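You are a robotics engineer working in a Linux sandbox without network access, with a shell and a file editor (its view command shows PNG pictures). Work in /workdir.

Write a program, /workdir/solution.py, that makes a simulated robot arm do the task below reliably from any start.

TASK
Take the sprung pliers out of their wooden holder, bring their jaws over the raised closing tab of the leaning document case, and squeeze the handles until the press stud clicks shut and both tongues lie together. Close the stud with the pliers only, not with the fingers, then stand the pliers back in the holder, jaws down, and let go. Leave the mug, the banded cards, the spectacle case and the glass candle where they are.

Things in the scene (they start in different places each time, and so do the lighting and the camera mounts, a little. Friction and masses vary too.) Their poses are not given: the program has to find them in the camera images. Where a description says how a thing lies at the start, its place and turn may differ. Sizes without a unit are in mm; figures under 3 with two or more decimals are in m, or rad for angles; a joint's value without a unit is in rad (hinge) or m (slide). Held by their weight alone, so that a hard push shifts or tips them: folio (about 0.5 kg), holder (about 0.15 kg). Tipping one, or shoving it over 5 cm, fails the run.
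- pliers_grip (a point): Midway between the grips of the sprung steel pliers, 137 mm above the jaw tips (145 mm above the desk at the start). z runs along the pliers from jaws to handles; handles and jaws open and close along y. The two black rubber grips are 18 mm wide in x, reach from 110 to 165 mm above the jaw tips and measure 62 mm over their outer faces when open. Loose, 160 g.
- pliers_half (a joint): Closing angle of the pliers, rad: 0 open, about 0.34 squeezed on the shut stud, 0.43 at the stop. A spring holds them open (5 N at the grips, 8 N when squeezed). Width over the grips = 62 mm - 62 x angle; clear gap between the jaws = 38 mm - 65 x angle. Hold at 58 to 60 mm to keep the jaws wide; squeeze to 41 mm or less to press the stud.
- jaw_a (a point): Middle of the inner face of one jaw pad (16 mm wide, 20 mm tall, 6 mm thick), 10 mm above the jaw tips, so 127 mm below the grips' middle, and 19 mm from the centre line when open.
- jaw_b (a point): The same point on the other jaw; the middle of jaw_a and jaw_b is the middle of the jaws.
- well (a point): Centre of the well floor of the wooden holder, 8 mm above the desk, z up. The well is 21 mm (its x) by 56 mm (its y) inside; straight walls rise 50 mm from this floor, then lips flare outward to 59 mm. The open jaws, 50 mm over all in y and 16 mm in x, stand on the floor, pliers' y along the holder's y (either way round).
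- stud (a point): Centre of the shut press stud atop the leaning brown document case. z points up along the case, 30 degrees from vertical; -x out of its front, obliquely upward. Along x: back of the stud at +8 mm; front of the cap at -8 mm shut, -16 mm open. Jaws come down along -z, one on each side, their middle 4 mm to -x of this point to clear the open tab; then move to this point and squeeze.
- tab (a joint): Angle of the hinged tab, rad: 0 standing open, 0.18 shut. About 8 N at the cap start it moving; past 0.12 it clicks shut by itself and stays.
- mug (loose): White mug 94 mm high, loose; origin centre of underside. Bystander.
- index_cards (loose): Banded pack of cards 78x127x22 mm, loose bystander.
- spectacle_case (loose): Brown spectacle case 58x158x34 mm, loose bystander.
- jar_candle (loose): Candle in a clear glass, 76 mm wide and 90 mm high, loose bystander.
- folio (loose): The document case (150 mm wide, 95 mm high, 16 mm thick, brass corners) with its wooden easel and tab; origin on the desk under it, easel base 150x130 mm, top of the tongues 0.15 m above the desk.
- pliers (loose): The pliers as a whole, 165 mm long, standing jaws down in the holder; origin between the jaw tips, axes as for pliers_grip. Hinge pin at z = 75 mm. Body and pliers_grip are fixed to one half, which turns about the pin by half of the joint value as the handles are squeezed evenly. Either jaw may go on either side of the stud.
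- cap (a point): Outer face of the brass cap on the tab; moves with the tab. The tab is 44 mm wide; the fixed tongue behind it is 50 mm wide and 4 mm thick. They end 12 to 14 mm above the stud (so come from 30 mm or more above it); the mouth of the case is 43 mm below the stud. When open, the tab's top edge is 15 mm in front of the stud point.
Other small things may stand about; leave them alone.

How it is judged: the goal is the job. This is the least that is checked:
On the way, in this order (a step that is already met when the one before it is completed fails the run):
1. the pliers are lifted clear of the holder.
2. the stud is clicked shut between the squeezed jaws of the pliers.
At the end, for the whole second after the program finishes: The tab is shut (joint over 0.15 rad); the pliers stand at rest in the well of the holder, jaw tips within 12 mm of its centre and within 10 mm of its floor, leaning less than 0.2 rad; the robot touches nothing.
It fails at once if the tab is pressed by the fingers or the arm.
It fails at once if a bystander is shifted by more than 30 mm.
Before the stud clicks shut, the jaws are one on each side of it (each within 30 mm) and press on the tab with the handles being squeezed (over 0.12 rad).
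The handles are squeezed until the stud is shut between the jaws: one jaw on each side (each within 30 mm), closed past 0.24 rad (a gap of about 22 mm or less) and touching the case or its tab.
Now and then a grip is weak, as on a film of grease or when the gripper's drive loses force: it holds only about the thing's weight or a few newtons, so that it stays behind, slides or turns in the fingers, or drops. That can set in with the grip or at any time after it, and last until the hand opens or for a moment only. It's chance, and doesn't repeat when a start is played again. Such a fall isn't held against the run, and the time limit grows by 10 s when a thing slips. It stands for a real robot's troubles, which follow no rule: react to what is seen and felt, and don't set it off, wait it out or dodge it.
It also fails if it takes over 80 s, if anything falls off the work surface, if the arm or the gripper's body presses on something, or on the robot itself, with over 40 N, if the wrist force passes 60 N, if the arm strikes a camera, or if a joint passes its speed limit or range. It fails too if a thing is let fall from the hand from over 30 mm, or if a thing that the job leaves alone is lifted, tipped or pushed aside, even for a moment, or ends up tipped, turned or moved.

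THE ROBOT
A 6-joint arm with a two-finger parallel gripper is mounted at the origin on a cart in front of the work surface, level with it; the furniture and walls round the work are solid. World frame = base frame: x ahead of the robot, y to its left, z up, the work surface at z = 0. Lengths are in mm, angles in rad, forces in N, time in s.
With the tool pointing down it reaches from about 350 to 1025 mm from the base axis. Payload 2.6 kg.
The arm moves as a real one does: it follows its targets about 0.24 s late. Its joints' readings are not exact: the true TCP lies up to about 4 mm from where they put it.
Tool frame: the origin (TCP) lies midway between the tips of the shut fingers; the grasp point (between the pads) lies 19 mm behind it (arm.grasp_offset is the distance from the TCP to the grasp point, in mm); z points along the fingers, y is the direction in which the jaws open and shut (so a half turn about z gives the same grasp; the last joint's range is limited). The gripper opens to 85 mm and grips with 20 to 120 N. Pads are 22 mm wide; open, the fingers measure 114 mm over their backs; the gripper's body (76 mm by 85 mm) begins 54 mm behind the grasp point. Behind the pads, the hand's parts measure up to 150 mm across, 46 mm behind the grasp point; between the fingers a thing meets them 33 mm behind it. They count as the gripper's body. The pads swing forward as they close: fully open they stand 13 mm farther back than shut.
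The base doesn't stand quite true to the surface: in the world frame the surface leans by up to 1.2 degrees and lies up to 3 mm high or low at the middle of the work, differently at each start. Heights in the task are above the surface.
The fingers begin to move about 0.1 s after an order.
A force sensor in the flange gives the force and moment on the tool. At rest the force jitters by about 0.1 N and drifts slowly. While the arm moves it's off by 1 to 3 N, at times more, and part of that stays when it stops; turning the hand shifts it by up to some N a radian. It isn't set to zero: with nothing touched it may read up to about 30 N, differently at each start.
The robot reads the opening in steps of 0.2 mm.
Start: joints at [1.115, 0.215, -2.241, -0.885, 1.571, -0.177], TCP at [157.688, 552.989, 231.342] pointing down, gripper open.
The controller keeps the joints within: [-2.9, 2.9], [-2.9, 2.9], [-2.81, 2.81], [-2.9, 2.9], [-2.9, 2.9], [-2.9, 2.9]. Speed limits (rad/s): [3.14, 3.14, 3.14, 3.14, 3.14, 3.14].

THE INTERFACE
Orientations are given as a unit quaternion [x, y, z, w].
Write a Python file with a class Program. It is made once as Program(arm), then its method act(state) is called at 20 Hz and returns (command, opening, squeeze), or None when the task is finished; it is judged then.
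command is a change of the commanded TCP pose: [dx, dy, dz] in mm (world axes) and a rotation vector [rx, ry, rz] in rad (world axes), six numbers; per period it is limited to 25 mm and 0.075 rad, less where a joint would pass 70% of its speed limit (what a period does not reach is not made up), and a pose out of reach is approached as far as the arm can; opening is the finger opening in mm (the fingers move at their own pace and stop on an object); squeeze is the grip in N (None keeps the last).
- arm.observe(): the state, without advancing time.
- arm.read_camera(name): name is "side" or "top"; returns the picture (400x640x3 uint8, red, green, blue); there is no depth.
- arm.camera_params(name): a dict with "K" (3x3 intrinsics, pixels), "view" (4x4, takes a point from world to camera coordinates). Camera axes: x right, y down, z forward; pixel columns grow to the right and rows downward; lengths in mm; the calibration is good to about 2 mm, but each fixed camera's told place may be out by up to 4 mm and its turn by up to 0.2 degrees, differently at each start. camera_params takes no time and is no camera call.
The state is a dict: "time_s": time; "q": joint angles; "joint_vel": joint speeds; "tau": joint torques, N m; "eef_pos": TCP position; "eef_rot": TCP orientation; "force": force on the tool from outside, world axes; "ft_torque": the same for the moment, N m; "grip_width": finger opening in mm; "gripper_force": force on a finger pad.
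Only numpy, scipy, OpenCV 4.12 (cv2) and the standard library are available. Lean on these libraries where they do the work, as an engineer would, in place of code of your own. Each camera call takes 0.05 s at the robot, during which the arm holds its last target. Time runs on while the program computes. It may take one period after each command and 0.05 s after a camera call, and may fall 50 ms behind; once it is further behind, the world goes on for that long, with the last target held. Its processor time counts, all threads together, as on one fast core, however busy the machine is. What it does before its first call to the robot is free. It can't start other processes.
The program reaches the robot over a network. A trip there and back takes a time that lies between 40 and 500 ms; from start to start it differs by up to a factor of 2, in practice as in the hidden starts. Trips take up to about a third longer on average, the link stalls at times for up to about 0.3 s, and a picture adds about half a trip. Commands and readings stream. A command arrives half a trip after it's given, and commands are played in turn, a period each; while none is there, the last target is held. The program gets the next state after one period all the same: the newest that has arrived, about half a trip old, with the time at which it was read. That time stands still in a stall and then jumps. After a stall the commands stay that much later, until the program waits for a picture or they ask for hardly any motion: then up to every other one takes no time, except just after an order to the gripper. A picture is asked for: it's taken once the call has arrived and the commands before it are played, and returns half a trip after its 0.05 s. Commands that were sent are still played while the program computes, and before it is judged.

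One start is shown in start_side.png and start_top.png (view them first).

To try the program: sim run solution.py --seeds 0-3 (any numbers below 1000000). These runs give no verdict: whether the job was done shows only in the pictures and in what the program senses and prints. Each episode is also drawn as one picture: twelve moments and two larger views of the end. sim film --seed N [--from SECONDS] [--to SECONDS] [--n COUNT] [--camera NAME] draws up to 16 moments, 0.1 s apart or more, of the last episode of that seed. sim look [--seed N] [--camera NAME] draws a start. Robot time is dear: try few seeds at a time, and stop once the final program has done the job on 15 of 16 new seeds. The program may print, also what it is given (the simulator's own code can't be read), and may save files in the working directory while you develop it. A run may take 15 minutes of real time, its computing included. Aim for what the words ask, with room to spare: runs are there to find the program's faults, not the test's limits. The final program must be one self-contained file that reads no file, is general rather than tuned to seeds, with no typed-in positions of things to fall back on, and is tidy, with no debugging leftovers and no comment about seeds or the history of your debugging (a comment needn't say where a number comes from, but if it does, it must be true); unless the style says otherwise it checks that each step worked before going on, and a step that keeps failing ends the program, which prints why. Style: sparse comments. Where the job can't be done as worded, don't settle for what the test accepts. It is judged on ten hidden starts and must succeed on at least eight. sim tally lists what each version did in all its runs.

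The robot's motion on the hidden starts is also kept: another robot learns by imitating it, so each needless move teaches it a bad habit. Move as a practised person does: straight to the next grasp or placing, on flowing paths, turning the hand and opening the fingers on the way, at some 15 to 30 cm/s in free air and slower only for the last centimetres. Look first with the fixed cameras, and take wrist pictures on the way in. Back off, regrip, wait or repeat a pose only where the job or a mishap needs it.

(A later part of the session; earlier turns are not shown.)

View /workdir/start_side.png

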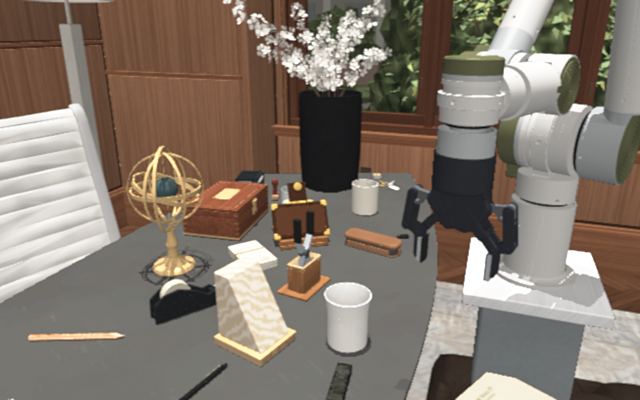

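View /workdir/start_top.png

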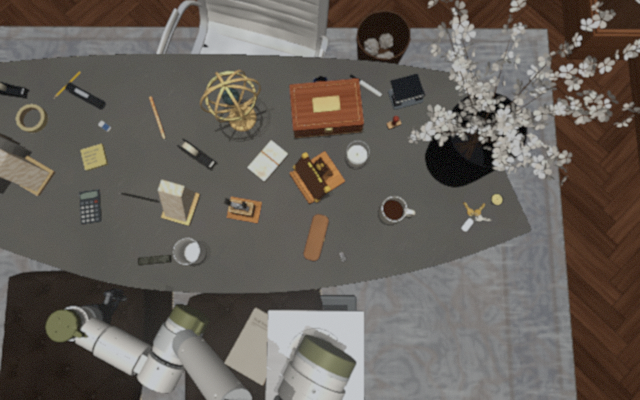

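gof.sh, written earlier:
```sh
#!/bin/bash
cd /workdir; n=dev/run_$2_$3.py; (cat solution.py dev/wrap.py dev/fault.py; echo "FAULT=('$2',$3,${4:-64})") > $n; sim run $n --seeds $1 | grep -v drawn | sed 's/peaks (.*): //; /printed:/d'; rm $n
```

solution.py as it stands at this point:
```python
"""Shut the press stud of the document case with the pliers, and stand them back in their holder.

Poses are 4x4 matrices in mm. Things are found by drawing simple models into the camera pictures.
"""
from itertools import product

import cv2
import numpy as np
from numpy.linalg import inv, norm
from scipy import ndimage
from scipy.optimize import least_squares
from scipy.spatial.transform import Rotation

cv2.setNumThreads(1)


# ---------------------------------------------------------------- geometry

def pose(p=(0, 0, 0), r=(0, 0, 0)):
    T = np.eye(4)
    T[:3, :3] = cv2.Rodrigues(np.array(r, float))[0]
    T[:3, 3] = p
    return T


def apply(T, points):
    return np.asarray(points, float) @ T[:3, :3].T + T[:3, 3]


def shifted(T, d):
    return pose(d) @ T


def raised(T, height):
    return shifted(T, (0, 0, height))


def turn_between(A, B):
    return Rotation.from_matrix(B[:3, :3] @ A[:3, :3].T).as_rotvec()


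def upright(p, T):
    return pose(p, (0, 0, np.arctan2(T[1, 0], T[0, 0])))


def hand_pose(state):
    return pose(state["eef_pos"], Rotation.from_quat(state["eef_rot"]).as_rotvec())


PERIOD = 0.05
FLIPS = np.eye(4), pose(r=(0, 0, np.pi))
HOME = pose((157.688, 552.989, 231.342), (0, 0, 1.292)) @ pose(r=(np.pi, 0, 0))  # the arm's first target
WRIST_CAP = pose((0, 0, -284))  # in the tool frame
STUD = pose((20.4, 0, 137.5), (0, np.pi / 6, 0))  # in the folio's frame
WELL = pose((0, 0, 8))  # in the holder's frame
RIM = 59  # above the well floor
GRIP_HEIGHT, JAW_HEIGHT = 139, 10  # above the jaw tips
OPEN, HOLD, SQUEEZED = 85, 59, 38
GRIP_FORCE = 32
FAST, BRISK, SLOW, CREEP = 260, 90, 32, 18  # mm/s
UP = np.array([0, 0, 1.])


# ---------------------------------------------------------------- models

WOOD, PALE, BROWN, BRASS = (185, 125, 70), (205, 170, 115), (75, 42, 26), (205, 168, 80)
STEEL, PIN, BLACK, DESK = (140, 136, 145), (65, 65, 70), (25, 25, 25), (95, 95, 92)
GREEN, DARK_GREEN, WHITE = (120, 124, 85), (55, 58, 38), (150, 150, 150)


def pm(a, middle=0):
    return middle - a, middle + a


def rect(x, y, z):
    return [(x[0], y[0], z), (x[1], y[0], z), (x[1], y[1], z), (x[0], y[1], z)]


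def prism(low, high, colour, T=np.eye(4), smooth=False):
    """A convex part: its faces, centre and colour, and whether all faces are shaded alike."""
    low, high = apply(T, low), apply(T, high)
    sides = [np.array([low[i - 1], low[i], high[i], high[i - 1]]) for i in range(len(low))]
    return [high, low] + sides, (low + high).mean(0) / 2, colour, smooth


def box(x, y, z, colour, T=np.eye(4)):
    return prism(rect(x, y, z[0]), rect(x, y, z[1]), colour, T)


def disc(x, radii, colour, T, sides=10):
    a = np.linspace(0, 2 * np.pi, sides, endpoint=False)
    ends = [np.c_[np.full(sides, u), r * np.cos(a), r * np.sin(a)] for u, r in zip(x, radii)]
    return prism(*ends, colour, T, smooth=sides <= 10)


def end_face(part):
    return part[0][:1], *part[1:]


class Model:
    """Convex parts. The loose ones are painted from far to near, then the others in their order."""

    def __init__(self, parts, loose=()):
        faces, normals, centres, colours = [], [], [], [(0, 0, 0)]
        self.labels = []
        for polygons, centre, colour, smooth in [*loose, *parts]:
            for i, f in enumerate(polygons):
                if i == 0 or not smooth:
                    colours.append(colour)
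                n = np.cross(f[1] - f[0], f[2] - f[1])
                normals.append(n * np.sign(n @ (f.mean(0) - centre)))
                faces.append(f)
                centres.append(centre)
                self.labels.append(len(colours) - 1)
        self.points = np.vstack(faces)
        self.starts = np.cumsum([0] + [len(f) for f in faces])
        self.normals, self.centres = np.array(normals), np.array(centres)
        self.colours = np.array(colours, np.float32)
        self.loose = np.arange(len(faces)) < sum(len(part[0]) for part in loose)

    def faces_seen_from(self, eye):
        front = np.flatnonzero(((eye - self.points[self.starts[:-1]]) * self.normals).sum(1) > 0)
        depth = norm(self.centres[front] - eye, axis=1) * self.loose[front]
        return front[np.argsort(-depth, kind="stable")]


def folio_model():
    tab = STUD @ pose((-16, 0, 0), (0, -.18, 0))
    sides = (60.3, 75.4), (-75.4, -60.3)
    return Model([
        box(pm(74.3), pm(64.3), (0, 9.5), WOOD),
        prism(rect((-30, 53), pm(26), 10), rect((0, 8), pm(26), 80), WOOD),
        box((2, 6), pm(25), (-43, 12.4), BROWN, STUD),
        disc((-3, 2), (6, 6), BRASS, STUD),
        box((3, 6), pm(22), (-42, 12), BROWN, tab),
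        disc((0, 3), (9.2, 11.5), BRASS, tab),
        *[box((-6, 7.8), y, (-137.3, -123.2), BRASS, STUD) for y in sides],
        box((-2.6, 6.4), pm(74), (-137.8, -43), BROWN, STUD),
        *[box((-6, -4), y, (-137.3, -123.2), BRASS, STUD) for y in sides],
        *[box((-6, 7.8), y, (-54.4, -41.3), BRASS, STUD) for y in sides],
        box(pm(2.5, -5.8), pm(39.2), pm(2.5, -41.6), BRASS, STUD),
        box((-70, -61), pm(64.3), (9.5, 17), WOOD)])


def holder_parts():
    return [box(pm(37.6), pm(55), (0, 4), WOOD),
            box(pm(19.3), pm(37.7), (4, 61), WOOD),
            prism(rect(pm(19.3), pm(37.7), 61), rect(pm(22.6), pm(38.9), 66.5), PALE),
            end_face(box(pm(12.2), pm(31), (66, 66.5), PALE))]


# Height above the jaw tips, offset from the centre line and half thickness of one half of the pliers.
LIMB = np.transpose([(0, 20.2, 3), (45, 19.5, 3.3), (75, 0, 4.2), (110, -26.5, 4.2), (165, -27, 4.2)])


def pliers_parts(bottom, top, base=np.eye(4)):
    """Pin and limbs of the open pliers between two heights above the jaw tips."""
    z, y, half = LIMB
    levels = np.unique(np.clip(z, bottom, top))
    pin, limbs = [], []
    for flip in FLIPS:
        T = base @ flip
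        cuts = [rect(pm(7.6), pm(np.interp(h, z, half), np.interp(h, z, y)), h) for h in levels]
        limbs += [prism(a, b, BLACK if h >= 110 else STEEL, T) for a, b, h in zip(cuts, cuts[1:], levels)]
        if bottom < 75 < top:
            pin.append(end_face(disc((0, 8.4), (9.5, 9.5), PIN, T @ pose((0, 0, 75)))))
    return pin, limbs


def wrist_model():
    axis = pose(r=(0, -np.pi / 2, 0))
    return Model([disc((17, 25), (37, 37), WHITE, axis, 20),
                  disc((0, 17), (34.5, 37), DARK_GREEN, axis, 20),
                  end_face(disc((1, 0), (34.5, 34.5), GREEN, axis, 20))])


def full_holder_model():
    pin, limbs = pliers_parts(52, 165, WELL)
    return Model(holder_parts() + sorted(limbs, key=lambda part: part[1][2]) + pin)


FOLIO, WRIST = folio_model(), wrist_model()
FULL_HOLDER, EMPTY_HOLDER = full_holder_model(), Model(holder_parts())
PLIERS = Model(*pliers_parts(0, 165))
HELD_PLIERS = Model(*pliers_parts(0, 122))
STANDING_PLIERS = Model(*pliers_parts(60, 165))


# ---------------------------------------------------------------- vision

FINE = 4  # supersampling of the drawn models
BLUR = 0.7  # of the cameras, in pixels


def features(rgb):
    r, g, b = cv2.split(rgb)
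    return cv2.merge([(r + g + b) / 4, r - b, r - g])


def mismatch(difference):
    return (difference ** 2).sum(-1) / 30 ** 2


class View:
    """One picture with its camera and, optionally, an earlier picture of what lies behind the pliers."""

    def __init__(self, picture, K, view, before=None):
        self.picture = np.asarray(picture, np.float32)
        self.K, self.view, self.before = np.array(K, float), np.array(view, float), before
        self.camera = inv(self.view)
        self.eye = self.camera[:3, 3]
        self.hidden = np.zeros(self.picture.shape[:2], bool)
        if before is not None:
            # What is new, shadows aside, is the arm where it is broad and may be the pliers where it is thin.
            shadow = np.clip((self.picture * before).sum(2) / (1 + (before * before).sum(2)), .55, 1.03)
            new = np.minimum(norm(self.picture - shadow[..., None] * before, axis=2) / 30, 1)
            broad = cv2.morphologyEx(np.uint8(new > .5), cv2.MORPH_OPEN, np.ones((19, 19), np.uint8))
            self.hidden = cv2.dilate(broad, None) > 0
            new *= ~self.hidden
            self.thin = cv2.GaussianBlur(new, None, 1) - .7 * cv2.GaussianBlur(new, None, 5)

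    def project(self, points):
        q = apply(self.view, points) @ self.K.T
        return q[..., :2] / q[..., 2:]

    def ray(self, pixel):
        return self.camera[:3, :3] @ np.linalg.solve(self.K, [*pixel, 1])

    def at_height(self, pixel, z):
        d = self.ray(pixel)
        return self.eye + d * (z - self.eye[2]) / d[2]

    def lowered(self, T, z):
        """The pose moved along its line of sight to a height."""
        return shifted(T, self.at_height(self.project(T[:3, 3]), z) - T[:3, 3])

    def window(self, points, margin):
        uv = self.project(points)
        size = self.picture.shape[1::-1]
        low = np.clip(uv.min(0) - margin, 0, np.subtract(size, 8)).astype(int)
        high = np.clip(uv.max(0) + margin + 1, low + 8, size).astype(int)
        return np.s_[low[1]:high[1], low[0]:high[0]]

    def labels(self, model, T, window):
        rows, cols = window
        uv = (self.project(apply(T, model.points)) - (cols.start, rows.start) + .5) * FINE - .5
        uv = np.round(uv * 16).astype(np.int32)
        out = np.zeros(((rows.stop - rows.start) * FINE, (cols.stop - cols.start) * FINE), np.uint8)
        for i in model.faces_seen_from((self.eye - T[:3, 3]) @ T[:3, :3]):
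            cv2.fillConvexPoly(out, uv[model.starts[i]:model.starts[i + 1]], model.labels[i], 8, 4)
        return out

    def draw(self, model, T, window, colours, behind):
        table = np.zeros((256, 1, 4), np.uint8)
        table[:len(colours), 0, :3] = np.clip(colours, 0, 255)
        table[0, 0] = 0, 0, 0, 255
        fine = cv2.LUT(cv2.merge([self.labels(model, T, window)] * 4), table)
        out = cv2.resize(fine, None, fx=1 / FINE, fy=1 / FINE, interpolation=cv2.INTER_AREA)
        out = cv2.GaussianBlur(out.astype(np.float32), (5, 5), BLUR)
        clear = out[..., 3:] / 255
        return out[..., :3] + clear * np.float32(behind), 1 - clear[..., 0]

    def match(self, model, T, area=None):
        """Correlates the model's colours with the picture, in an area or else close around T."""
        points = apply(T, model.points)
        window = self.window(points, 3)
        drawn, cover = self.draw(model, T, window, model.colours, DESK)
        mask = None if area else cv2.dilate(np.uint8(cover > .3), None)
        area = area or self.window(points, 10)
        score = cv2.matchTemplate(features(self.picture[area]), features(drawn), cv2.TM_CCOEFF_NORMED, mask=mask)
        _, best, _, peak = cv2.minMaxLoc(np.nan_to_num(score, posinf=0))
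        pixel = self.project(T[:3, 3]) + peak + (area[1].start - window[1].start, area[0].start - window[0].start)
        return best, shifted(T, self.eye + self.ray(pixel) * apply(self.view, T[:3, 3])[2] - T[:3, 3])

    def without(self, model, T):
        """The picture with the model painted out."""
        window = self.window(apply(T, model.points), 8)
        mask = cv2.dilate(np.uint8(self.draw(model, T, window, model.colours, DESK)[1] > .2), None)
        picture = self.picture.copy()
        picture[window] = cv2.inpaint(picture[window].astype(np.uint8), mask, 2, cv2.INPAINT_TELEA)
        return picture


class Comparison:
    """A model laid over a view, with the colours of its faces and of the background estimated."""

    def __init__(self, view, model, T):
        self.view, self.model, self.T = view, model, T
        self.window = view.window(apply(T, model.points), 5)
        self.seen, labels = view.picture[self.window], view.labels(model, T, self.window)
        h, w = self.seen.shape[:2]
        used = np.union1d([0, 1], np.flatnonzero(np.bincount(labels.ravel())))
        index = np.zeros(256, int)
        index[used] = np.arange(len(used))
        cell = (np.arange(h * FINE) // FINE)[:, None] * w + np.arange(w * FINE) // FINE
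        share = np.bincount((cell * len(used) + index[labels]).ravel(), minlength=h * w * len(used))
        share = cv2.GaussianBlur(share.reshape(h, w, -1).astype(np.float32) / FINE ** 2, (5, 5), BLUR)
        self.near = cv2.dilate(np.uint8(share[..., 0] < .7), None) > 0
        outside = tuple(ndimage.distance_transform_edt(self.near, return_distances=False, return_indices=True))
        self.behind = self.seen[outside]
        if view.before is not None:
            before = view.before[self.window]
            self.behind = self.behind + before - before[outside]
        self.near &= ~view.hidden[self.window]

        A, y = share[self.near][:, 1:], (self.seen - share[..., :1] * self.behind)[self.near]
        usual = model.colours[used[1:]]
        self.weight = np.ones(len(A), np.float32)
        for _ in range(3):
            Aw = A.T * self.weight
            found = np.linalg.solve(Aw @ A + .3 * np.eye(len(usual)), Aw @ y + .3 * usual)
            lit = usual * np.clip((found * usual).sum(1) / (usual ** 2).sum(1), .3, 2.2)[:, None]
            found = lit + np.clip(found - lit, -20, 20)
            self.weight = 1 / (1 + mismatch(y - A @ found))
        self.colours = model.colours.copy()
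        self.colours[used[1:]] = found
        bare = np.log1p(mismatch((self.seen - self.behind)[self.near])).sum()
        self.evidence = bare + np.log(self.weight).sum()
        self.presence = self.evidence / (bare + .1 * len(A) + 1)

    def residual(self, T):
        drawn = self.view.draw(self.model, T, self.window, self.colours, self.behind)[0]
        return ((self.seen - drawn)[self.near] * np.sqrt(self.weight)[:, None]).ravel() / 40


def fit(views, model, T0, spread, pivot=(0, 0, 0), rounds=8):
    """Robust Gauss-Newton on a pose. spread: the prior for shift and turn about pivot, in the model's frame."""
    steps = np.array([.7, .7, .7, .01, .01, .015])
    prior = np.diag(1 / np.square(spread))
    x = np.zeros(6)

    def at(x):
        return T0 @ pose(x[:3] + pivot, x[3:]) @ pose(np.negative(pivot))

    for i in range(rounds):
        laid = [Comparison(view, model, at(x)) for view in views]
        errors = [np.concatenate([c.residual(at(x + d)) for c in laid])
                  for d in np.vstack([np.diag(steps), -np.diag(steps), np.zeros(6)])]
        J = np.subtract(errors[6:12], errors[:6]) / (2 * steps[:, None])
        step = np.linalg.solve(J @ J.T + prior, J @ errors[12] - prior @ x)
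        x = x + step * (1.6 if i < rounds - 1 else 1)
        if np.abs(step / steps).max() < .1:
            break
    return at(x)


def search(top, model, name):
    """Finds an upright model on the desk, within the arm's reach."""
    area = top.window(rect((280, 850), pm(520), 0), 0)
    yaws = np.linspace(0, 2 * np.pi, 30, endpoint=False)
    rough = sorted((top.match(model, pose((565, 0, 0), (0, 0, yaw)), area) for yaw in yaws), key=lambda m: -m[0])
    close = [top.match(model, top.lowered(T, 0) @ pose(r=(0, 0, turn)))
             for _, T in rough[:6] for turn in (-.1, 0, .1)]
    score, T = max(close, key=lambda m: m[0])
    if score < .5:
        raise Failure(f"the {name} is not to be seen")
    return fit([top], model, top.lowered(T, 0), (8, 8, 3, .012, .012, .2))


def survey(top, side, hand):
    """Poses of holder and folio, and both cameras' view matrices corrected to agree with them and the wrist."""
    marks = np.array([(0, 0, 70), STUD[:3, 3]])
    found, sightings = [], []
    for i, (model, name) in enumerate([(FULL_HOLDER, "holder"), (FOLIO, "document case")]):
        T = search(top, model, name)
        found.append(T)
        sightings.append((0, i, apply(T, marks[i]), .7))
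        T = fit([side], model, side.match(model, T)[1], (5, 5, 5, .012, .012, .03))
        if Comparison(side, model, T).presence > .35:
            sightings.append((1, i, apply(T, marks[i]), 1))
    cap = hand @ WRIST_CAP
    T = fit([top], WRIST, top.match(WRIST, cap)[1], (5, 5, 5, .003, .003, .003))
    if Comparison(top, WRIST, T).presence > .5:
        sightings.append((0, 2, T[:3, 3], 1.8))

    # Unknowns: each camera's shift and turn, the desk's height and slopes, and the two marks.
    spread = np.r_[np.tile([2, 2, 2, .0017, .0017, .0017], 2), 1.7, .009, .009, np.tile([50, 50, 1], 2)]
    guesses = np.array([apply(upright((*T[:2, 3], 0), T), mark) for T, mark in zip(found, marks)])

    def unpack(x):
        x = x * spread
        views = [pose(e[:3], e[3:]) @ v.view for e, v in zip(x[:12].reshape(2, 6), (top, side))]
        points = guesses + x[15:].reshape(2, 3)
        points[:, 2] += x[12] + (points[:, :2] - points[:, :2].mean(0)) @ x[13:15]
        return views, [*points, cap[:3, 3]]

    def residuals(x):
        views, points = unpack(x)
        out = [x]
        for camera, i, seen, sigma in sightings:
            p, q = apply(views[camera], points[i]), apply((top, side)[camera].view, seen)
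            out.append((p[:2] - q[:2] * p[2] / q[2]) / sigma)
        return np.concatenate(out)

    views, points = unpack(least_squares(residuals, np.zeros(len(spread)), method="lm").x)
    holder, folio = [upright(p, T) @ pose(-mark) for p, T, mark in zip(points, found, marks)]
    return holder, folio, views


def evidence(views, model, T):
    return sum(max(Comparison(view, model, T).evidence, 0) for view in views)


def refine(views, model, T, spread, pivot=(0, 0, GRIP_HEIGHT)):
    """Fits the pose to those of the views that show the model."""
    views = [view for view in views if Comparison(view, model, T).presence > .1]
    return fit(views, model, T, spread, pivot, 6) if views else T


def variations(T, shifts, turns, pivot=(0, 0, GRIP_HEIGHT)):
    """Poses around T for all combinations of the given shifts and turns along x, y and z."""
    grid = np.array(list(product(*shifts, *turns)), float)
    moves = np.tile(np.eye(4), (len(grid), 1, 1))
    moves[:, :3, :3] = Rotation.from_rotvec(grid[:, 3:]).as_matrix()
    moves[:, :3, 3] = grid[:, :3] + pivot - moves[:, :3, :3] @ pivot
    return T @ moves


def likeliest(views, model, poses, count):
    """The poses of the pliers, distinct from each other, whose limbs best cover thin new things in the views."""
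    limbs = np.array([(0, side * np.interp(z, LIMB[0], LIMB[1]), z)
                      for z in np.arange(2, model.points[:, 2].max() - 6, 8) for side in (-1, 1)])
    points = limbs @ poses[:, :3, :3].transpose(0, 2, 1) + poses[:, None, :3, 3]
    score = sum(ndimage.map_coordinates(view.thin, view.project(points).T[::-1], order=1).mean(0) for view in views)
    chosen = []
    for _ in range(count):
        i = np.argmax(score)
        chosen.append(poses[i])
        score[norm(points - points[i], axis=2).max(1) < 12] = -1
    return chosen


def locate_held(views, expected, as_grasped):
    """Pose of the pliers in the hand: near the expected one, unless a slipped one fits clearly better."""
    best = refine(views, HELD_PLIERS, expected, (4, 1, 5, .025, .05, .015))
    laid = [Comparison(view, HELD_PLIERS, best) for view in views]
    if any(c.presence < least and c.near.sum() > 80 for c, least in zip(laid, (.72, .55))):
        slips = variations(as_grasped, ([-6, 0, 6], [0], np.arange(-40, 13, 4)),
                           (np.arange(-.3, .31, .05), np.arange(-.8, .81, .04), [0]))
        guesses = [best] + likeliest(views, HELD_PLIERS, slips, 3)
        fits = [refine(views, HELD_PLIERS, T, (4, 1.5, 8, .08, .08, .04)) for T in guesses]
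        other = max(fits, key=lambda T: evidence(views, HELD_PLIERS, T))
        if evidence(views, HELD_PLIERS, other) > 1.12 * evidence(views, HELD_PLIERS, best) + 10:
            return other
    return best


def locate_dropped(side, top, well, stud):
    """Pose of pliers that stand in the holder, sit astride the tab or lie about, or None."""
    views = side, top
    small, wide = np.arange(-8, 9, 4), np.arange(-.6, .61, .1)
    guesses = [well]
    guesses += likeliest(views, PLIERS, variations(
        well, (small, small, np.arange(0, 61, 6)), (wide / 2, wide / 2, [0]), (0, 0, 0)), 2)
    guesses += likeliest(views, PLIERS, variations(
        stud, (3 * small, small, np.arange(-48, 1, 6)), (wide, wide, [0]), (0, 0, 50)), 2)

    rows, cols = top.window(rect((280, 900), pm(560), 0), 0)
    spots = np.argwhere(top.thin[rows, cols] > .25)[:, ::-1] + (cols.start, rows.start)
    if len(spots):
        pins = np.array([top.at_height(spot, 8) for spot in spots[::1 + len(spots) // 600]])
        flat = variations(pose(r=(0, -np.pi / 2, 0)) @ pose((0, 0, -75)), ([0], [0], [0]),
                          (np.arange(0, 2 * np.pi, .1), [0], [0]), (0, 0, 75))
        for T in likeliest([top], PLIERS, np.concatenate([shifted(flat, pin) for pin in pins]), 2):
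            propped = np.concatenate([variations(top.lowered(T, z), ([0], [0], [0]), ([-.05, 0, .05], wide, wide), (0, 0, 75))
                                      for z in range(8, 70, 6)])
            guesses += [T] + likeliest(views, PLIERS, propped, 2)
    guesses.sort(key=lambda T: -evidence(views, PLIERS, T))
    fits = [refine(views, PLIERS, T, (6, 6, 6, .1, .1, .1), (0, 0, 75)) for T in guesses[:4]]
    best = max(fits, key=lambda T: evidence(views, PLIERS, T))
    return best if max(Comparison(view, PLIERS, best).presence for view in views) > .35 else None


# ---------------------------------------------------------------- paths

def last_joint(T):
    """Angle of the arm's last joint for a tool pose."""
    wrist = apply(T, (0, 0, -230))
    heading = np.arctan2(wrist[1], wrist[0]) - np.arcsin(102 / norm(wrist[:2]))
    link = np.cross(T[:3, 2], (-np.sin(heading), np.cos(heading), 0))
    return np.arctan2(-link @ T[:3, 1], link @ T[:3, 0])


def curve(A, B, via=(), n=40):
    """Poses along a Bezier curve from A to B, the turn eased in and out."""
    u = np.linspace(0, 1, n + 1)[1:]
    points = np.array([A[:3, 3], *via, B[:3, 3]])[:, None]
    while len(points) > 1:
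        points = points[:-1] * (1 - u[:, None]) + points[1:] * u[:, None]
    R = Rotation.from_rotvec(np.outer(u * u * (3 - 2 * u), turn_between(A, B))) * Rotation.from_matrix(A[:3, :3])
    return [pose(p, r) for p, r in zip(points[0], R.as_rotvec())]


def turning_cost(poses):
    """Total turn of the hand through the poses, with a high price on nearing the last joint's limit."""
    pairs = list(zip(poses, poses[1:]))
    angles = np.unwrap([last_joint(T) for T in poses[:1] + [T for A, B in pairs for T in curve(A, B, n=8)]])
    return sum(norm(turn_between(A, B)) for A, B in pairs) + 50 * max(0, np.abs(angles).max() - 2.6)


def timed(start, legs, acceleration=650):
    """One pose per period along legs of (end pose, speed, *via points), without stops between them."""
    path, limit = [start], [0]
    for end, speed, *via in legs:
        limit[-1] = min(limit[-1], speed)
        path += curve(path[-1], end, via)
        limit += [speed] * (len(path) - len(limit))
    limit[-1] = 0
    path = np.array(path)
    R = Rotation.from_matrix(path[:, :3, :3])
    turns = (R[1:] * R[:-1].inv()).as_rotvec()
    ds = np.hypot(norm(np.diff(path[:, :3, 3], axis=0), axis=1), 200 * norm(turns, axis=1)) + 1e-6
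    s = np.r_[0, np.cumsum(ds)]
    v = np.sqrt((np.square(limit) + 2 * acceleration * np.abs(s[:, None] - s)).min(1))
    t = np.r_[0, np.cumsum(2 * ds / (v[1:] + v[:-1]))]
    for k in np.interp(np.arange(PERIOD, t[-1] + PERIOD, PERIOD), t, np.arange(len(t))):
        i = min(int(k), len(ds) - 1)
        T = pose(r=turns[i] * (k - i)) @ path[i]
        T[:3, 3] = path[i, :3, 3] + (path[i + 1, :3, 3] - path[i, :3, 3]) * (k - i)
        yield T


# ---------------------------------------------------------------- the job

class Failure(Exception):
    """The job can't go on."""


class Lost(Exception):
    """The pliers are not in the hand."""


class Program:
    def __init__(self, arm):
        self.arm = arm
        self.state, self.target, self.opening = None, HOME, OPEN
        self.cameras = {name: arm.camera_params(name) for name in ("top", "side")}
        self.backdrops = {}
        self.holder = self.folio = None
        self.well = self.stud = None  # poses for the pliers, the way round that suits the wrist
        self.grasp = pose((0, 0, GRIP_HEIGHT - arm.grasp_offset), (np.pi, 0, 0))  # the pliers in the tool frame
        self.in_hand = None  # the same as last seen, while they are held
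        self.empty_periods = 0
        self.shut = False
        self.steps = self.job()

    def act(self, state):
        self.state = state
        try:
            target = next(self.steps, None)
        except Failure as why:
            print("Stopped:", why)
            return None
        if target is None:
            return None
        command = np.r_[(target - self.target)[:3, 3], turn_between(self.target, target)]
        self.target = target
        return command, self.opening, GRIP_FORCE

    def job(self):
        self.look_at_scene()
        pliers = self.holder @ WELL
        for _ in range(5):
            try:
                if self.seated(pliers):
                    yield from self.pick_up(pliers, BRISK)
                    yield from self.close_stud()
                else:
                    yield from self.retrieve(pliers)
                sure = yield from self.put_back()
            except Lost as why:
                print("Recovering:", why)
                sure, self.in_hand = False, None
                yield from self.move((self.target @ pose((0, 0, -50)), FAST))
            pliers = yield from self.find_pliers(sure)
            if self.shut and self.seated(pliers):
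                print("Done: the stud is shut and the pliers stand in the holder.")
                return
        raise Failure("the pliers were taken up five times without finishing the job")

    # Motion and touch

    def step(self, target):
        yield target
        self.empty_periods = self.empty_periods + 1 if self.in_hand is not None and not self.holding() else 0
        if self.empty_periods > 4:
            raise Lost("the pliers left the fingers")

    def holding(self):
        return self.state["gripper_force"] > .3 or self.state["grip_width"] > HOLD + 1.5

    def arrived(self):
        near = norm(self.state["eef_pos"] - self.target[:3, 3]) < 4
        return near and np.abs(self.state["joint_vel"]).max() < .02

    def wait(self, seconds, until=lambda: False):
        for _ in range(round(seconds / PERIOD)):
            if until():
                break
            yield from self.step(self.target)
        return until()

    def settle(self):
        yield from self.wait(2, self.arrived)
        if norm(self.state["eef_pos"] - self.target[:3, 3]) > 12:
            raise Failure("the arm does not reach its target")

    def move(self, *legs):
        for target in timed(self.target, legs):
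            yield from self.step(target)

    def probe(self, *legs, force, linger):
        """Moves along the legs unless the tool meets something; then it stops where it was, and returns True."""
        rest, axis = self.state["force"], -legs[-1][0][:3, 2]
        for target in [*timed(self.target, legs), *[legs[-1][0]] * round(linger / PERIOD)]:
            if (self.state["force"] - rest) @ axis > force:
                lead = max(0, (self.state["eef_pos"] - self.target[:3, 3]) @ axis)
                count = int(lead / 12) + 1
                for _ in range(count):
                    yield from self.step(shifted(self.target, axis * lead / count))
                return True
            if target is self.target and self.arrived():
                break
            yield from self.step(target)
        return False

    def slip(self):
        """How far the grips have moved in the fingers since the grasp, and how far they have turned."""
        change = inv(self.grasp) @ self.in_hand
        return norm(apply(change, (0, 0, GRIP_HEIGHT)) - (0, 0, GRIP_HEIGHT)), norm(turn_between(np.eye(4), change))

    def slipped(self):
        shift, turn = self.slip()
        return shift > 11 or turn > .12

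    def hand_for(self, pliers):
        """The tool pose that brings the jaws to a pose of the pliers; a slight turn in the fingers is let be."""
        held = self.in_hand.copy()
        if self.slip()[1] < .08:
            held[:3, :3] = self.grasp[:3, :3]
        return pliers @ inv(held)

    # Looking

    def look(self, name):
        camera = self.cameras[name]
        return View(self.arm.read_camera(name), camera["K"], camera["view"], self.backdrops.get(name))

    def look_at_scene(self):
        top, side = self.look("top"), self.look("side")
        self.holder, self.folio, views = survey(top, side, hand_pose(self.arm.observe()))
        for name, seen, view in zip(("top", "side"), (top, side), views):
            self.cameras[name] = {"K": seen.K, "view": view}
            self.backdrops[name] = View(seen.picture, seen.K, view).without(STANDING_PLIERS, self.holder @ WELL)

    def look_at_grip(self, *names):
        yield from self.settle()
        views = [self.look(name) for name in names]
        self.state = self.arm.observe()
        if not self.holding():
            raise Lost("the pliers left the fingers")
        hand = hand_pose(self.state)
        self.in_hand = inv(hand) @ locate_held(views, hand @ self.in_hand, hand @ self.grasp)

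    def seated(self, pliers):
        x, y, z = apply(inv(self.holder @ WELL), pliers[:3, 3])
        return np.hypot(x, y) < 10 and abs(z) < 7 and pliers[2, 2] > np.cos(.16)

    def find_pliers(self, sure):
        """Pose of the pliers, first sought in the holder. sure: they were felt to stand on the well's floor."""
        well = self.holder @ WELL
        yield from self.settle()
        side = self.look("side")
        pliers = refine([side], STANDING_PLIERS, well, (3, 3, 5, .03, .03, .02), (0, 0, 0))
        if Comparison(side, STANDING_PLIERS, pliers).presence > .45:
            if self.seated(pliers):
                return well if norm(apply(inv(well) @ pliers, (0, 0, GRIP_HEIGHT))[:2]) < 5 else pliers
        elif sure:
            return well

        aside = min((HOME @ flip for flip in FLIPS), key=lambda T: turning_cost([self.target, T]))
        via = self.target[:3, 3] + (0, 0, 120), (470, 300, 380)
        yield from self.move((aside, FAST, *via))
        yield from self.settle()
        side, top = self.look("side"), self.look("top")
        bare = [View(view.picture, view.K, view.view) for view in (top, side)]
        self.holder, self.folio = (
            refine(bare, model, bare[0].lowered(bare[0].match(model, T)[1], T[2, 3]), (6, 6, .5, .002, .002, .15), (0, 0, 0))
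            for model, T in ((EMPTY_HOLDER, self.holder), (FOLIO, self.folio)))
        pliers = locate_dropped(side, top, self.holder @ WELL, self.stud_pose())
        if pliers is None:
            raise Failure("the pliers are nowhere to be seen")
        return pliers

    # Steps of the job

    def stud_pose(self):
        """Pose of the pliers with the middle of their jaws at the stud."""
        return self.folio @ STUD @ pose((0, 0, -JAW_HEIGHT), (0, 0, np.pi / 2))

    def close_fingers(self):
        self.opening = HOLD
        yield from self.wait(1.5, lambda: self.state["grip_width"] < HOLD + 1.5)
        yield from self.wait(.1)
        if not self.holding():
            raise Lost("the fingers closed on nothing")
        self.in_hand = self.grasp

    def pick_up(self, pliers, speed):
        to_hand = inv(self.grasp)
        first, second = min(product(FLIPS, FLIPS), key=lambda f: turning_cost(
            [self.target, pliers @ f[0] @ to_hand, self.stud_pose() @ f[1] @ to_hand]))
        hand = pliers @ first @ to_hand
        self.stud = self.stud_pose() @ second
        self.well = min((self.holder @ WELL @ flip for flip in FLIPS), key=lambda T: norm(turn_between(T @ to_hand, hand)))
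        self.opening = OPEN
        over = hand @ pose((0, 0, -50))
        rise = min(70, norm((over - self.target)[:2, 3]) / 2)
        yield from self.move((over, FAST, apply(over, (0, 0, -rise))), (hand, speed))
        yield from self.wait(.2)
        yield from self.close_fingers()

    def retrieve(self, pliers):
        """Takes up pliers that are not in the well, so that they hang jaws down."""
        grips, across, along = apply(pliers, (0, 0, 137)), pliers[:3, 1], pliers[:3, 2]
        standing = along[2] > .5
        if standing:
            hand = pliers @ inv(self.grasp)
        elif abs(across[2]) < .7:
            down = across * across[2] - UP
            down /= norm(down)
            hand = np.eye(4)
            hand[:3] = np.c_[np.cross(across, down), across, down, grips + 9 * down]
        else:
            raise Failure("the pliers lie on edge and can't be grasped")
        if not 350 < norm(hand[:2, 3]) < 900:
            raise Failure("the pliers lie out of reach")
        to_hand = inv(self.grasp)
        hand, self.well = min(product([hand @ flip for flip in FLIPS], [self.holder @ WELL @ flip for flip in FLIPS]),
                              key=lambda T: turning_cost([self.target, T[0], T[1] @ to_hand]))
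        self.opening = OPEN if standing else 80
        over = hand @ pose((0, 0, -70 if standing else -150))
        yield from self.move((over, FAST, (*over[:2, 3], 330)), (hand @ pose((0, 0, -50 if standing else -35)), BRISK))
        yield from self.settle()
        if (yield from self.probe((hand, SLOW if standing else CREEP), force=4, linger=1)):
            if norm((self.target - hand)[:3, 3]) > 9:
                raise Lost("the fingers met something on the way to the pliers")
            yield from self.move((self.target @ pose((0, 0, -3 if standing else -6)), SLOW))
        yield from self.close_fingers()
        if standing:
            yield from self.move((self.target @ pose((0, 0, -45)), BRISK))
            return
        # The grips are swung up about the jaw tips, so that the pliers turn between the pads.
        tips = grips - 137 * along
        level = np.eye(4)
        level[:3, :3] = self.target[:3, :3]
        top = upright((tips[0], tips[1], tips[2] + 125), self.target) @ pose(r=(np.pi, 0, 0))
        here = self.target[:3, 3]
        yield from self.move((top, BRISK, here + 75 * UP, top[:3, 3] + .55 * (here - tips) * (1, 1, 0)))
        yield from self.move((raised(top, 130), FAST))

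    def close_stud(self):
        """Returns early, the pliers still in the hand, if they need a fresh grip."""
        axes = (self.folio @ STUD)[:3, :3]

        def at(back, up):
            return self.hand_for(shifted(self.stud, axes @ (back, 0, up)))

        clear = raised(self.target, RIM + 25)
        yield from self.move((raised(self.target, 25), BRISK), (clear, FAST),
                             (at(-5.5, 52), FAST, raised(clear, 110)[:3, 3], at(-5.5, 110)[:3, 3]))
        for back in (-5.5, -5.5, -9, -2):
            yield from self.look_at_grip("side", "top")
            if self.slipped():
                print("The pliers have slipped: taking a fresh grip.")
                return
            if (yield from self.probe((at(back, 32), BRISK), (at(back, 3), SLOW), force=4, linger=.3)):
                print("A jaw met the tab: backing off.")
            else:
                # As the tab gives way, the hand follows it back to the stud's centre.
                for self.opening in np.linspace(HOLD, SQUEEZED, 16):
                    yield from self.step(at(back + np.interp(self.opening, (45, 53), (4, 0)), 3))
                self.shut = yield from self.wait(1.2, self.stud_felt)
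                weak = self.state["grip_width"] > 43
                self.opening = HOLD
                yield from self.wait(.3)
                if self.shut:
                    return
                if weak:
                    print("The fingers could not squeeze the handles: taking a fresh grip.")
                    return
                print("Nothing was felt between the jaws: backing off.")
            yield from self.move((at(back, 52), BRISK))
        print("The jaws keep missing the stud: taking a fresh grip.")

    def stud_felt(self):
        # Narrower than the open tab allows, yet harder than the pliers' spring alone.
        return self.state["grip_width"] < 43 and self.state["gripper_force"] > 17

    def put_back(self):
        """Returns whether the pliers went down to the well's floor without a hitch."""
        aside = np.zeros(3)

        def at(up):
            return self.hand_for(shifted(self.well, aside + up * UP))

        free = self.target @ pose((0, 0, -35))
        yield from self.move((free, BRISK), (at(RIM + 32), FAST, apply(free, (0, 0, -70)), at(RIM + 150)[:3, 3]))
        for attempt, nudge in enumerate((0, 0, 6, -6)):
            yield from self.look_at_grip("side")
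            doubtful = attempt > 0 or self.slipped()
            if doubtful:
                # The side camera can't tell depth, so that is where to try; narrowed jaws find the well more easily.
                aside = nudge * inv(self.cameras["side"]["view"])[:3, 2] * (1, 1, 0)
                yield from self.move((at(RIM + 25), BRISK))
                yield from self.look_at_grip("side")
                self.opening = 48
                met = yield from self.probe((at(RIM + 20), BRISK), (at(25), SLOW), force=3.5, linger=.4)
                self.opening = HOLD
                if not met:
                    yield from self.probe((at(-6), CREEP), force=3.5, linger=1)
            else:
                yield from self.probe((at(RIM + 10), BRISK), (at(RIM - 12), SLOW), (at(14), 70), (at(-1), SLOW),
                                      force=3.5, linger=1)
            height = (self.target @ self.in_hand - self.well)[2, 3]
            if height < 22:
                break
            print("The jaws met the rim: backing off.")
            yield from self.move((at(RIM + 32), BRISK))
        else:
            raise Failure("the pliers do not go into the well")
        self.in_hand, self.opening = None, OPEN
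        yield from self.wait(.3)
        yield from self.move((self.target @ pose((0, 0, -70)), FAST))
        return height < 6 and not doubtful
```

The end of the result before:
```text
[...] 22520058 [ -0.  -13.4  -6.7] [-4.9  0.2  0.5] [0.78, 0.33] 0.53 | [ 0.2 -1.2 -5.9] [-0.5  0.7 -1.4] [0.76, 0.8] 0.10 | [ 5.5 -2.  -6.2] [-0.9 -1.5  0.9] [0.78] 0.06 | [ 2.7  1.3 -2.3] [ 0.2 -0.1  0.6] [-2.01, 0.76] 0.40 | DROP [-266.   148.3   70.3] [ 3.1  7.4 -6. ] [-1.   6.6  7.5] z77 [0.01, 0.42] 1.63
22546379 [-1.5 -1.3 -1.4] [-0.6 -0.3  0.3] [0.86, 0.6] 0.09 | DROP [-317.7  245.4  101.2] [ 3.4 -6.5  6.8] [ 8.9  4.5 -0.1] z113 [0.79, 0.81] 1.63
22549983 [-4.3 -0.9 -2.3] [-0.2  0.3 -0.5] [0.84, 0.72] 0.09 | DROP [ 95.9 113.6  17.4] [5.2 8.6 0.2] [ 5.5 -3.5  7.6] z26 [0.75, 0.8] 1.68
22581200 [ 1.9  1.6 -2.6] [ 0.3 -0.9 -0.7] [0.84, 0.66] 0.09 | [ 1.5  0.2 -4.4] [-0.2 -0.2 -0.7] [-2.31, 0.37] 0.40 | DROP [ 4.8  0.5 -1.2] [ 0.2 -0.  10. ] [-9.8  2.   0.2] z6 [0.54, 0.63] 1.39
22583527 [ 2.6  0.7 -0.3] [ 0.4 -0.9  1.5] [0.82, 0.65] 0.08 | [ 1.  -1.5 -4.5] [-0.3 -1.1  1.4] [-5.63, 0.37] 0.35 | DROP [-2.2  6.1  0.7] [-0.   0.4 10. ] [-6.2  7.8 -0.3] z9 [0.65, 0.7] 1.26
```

```bash
cd /workdir; sed -i '/        level = np.eye(4)/d; /level\[:3, :3\] = /d; s/for view in views) > .35 else None/for view in views) > .5 else None/' solution.py; mv data/r_* data/old/; dev/gof.sh 0 lift 12 70; dev/gof.sh 1-2 early 12 70; dev/gof.sh 4-5 in 12; dev/gof.sh 3 hover 12
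```

```text
seed 0: ran (29.49 s, 1.22 s of it while the program computed)
  {'wrist_N': 8.88, 'joint_speed': 0.4}
      FAULT ('lift', 12, 70) 7.175
    Recovering: the pliers left the fingers
      t=10.4 found False 1 [ 0. -0.  0.] axis x10 [ 0.  0. 10.] z 7 [0.67]
      t=16.8 tips [ 3.4 -3.  -1.7] turn [-0.9 -0.6  1.3] pres [0.8, 0.71]
      t=22.9 tips [ 2.6  0.9 -4.3] turn [ 0.5 -0.7  0.5] pres [0.86]
      t=28.1 found True 1 [ 0. -0.  0.] axis x10 [ 0.  0. 10.] z 7 [0.65]
    Done: the stud is shut and the pliers stand in the holder.
    /workdir/data/r_22840875.pkl
1 run
seed 1: ran (19.12 s, 1.05 s of it while the program computed)
  {'wrist_N': 7.47, 'joint_speed': 0.34}
      FAULT ('early', 12, 70) 8.7917
    Recovering: the pliers left the fingers
    Stopped: the arm does not reach its target
    /workdir/data/r_22862356.pkl
seed 2: ran (17.07 s, 3.07 s of it while the program computed)
  {'wrist_N': 11.77, 'joint_speed': 0.4}
      FAULT ('early', 12, 70) 6.0917
    Recovering: the pliers left the fingers
      t=15.7 found False 2 [-36.6  77.1  -0.2] axis x10 [-5.4 -8.4 -0.3] z 10 [0.67, 0.76]
    Stopped: the pliers lie out of reach
    /workdir/data/r_22864363.pkl
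2 run
seed 4: ran (28.98 s, 1.51 s of it while the program computed)
  {'wrist_N': 20.32, 'joint_speed': 0.37}
      t=11.4 tips [-4.5 -0.9 -2. ] turn [ 0.   0.5 -0.6] pres [0.84, 0.71]
      FAULT ('in', 12, 64) 12.4
      t=18.5 tips [ -6.3   6.8 -37.6] turn [ 2.3  2.7 -2.9] pres [0.76]
      t=20.6 tips [  1.7   4.2 -37. ] turn [ 1.  -0.3 -2.2] pres [0.8]
      t=27.5 found False 1 [0. 0. 0.] axis x10 [ 0.  0. 10.] z 9 [0.68]
    Done: the stud is shut and the pliers stand in the holder.
    /workdir/data/r_22898217.pkl
seed 5: ran (49.37 s, 3.59 s of it while the program computed)
  {'wrist_N': 57.26, 'joint_speed': 0.42}
      t=10.1 tips [-0.7 -0.2 -0.7] turn [-0.2 -0.6  0.5] pres [0.87, 0.61]
      FAULT ('in', 12, 64) 11.125
    Recovering: the pliers left the fingers
      t=22.5 found False 2 [-369.4  367.6   -1.7] axis x10 [ 9.7  2.4 -0.3] z 10 [-1.1, 0.72]
      t=39.2 tips [-38.6   0.6  -3.2] turn [-0.2 18.6 -0.3] pres [0.72]
      t=41.5 tips [-48.9   3.9   1.6] turn [ 1.3 23.4  0.3] pres [0.76]
      t=48.0 found False 1 [-0. -0.  0.] axis x10 [-0. -0. 10.] z 13 [0.47]
    Done: the stud is shut and the pliers stand in the holder.
    /workdir/data/r_22916876.pkl
2 run
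seed 3: ran (36.16 s, 2.23 s of it while the program computed)
  {'wrist_N': 11.86, 'joint_speed': 0.43}
      FAULT ('hover', 12, 64) 8.2667
      t=9.9 tips [  1.2 -12.5  -6.7] turn [-4.8 -0.4  1.1] pres [0.77, 0.4]
    Nothing was felt between the jaws: backing off.
      t=16.6 tips [ -0.4 -12.   -9.5] turn [-4.7  0.8 -0.6] pres [0.76, 0.74]
    Nothing was felt between the jaws: backing off.
      t=22.7 tips [ -0.7 -10.3 -10. ] turn [-4.1  0.6 -2.1] pres [0.78, 0.71]
      t=29.7 tips [  3.3 -10.8  -9.6] turn [-4.3 -0.5  0.5] pres [0.71]
      t=34.8 found True 1 [-0.  0.  0.] axis x10 [ 0.  0. 10.] z 7 [0.01]
    Done: the stud is shut and the pliers stand in the holder.
    /workdir/data/r_22961935.pkl
1 run
```

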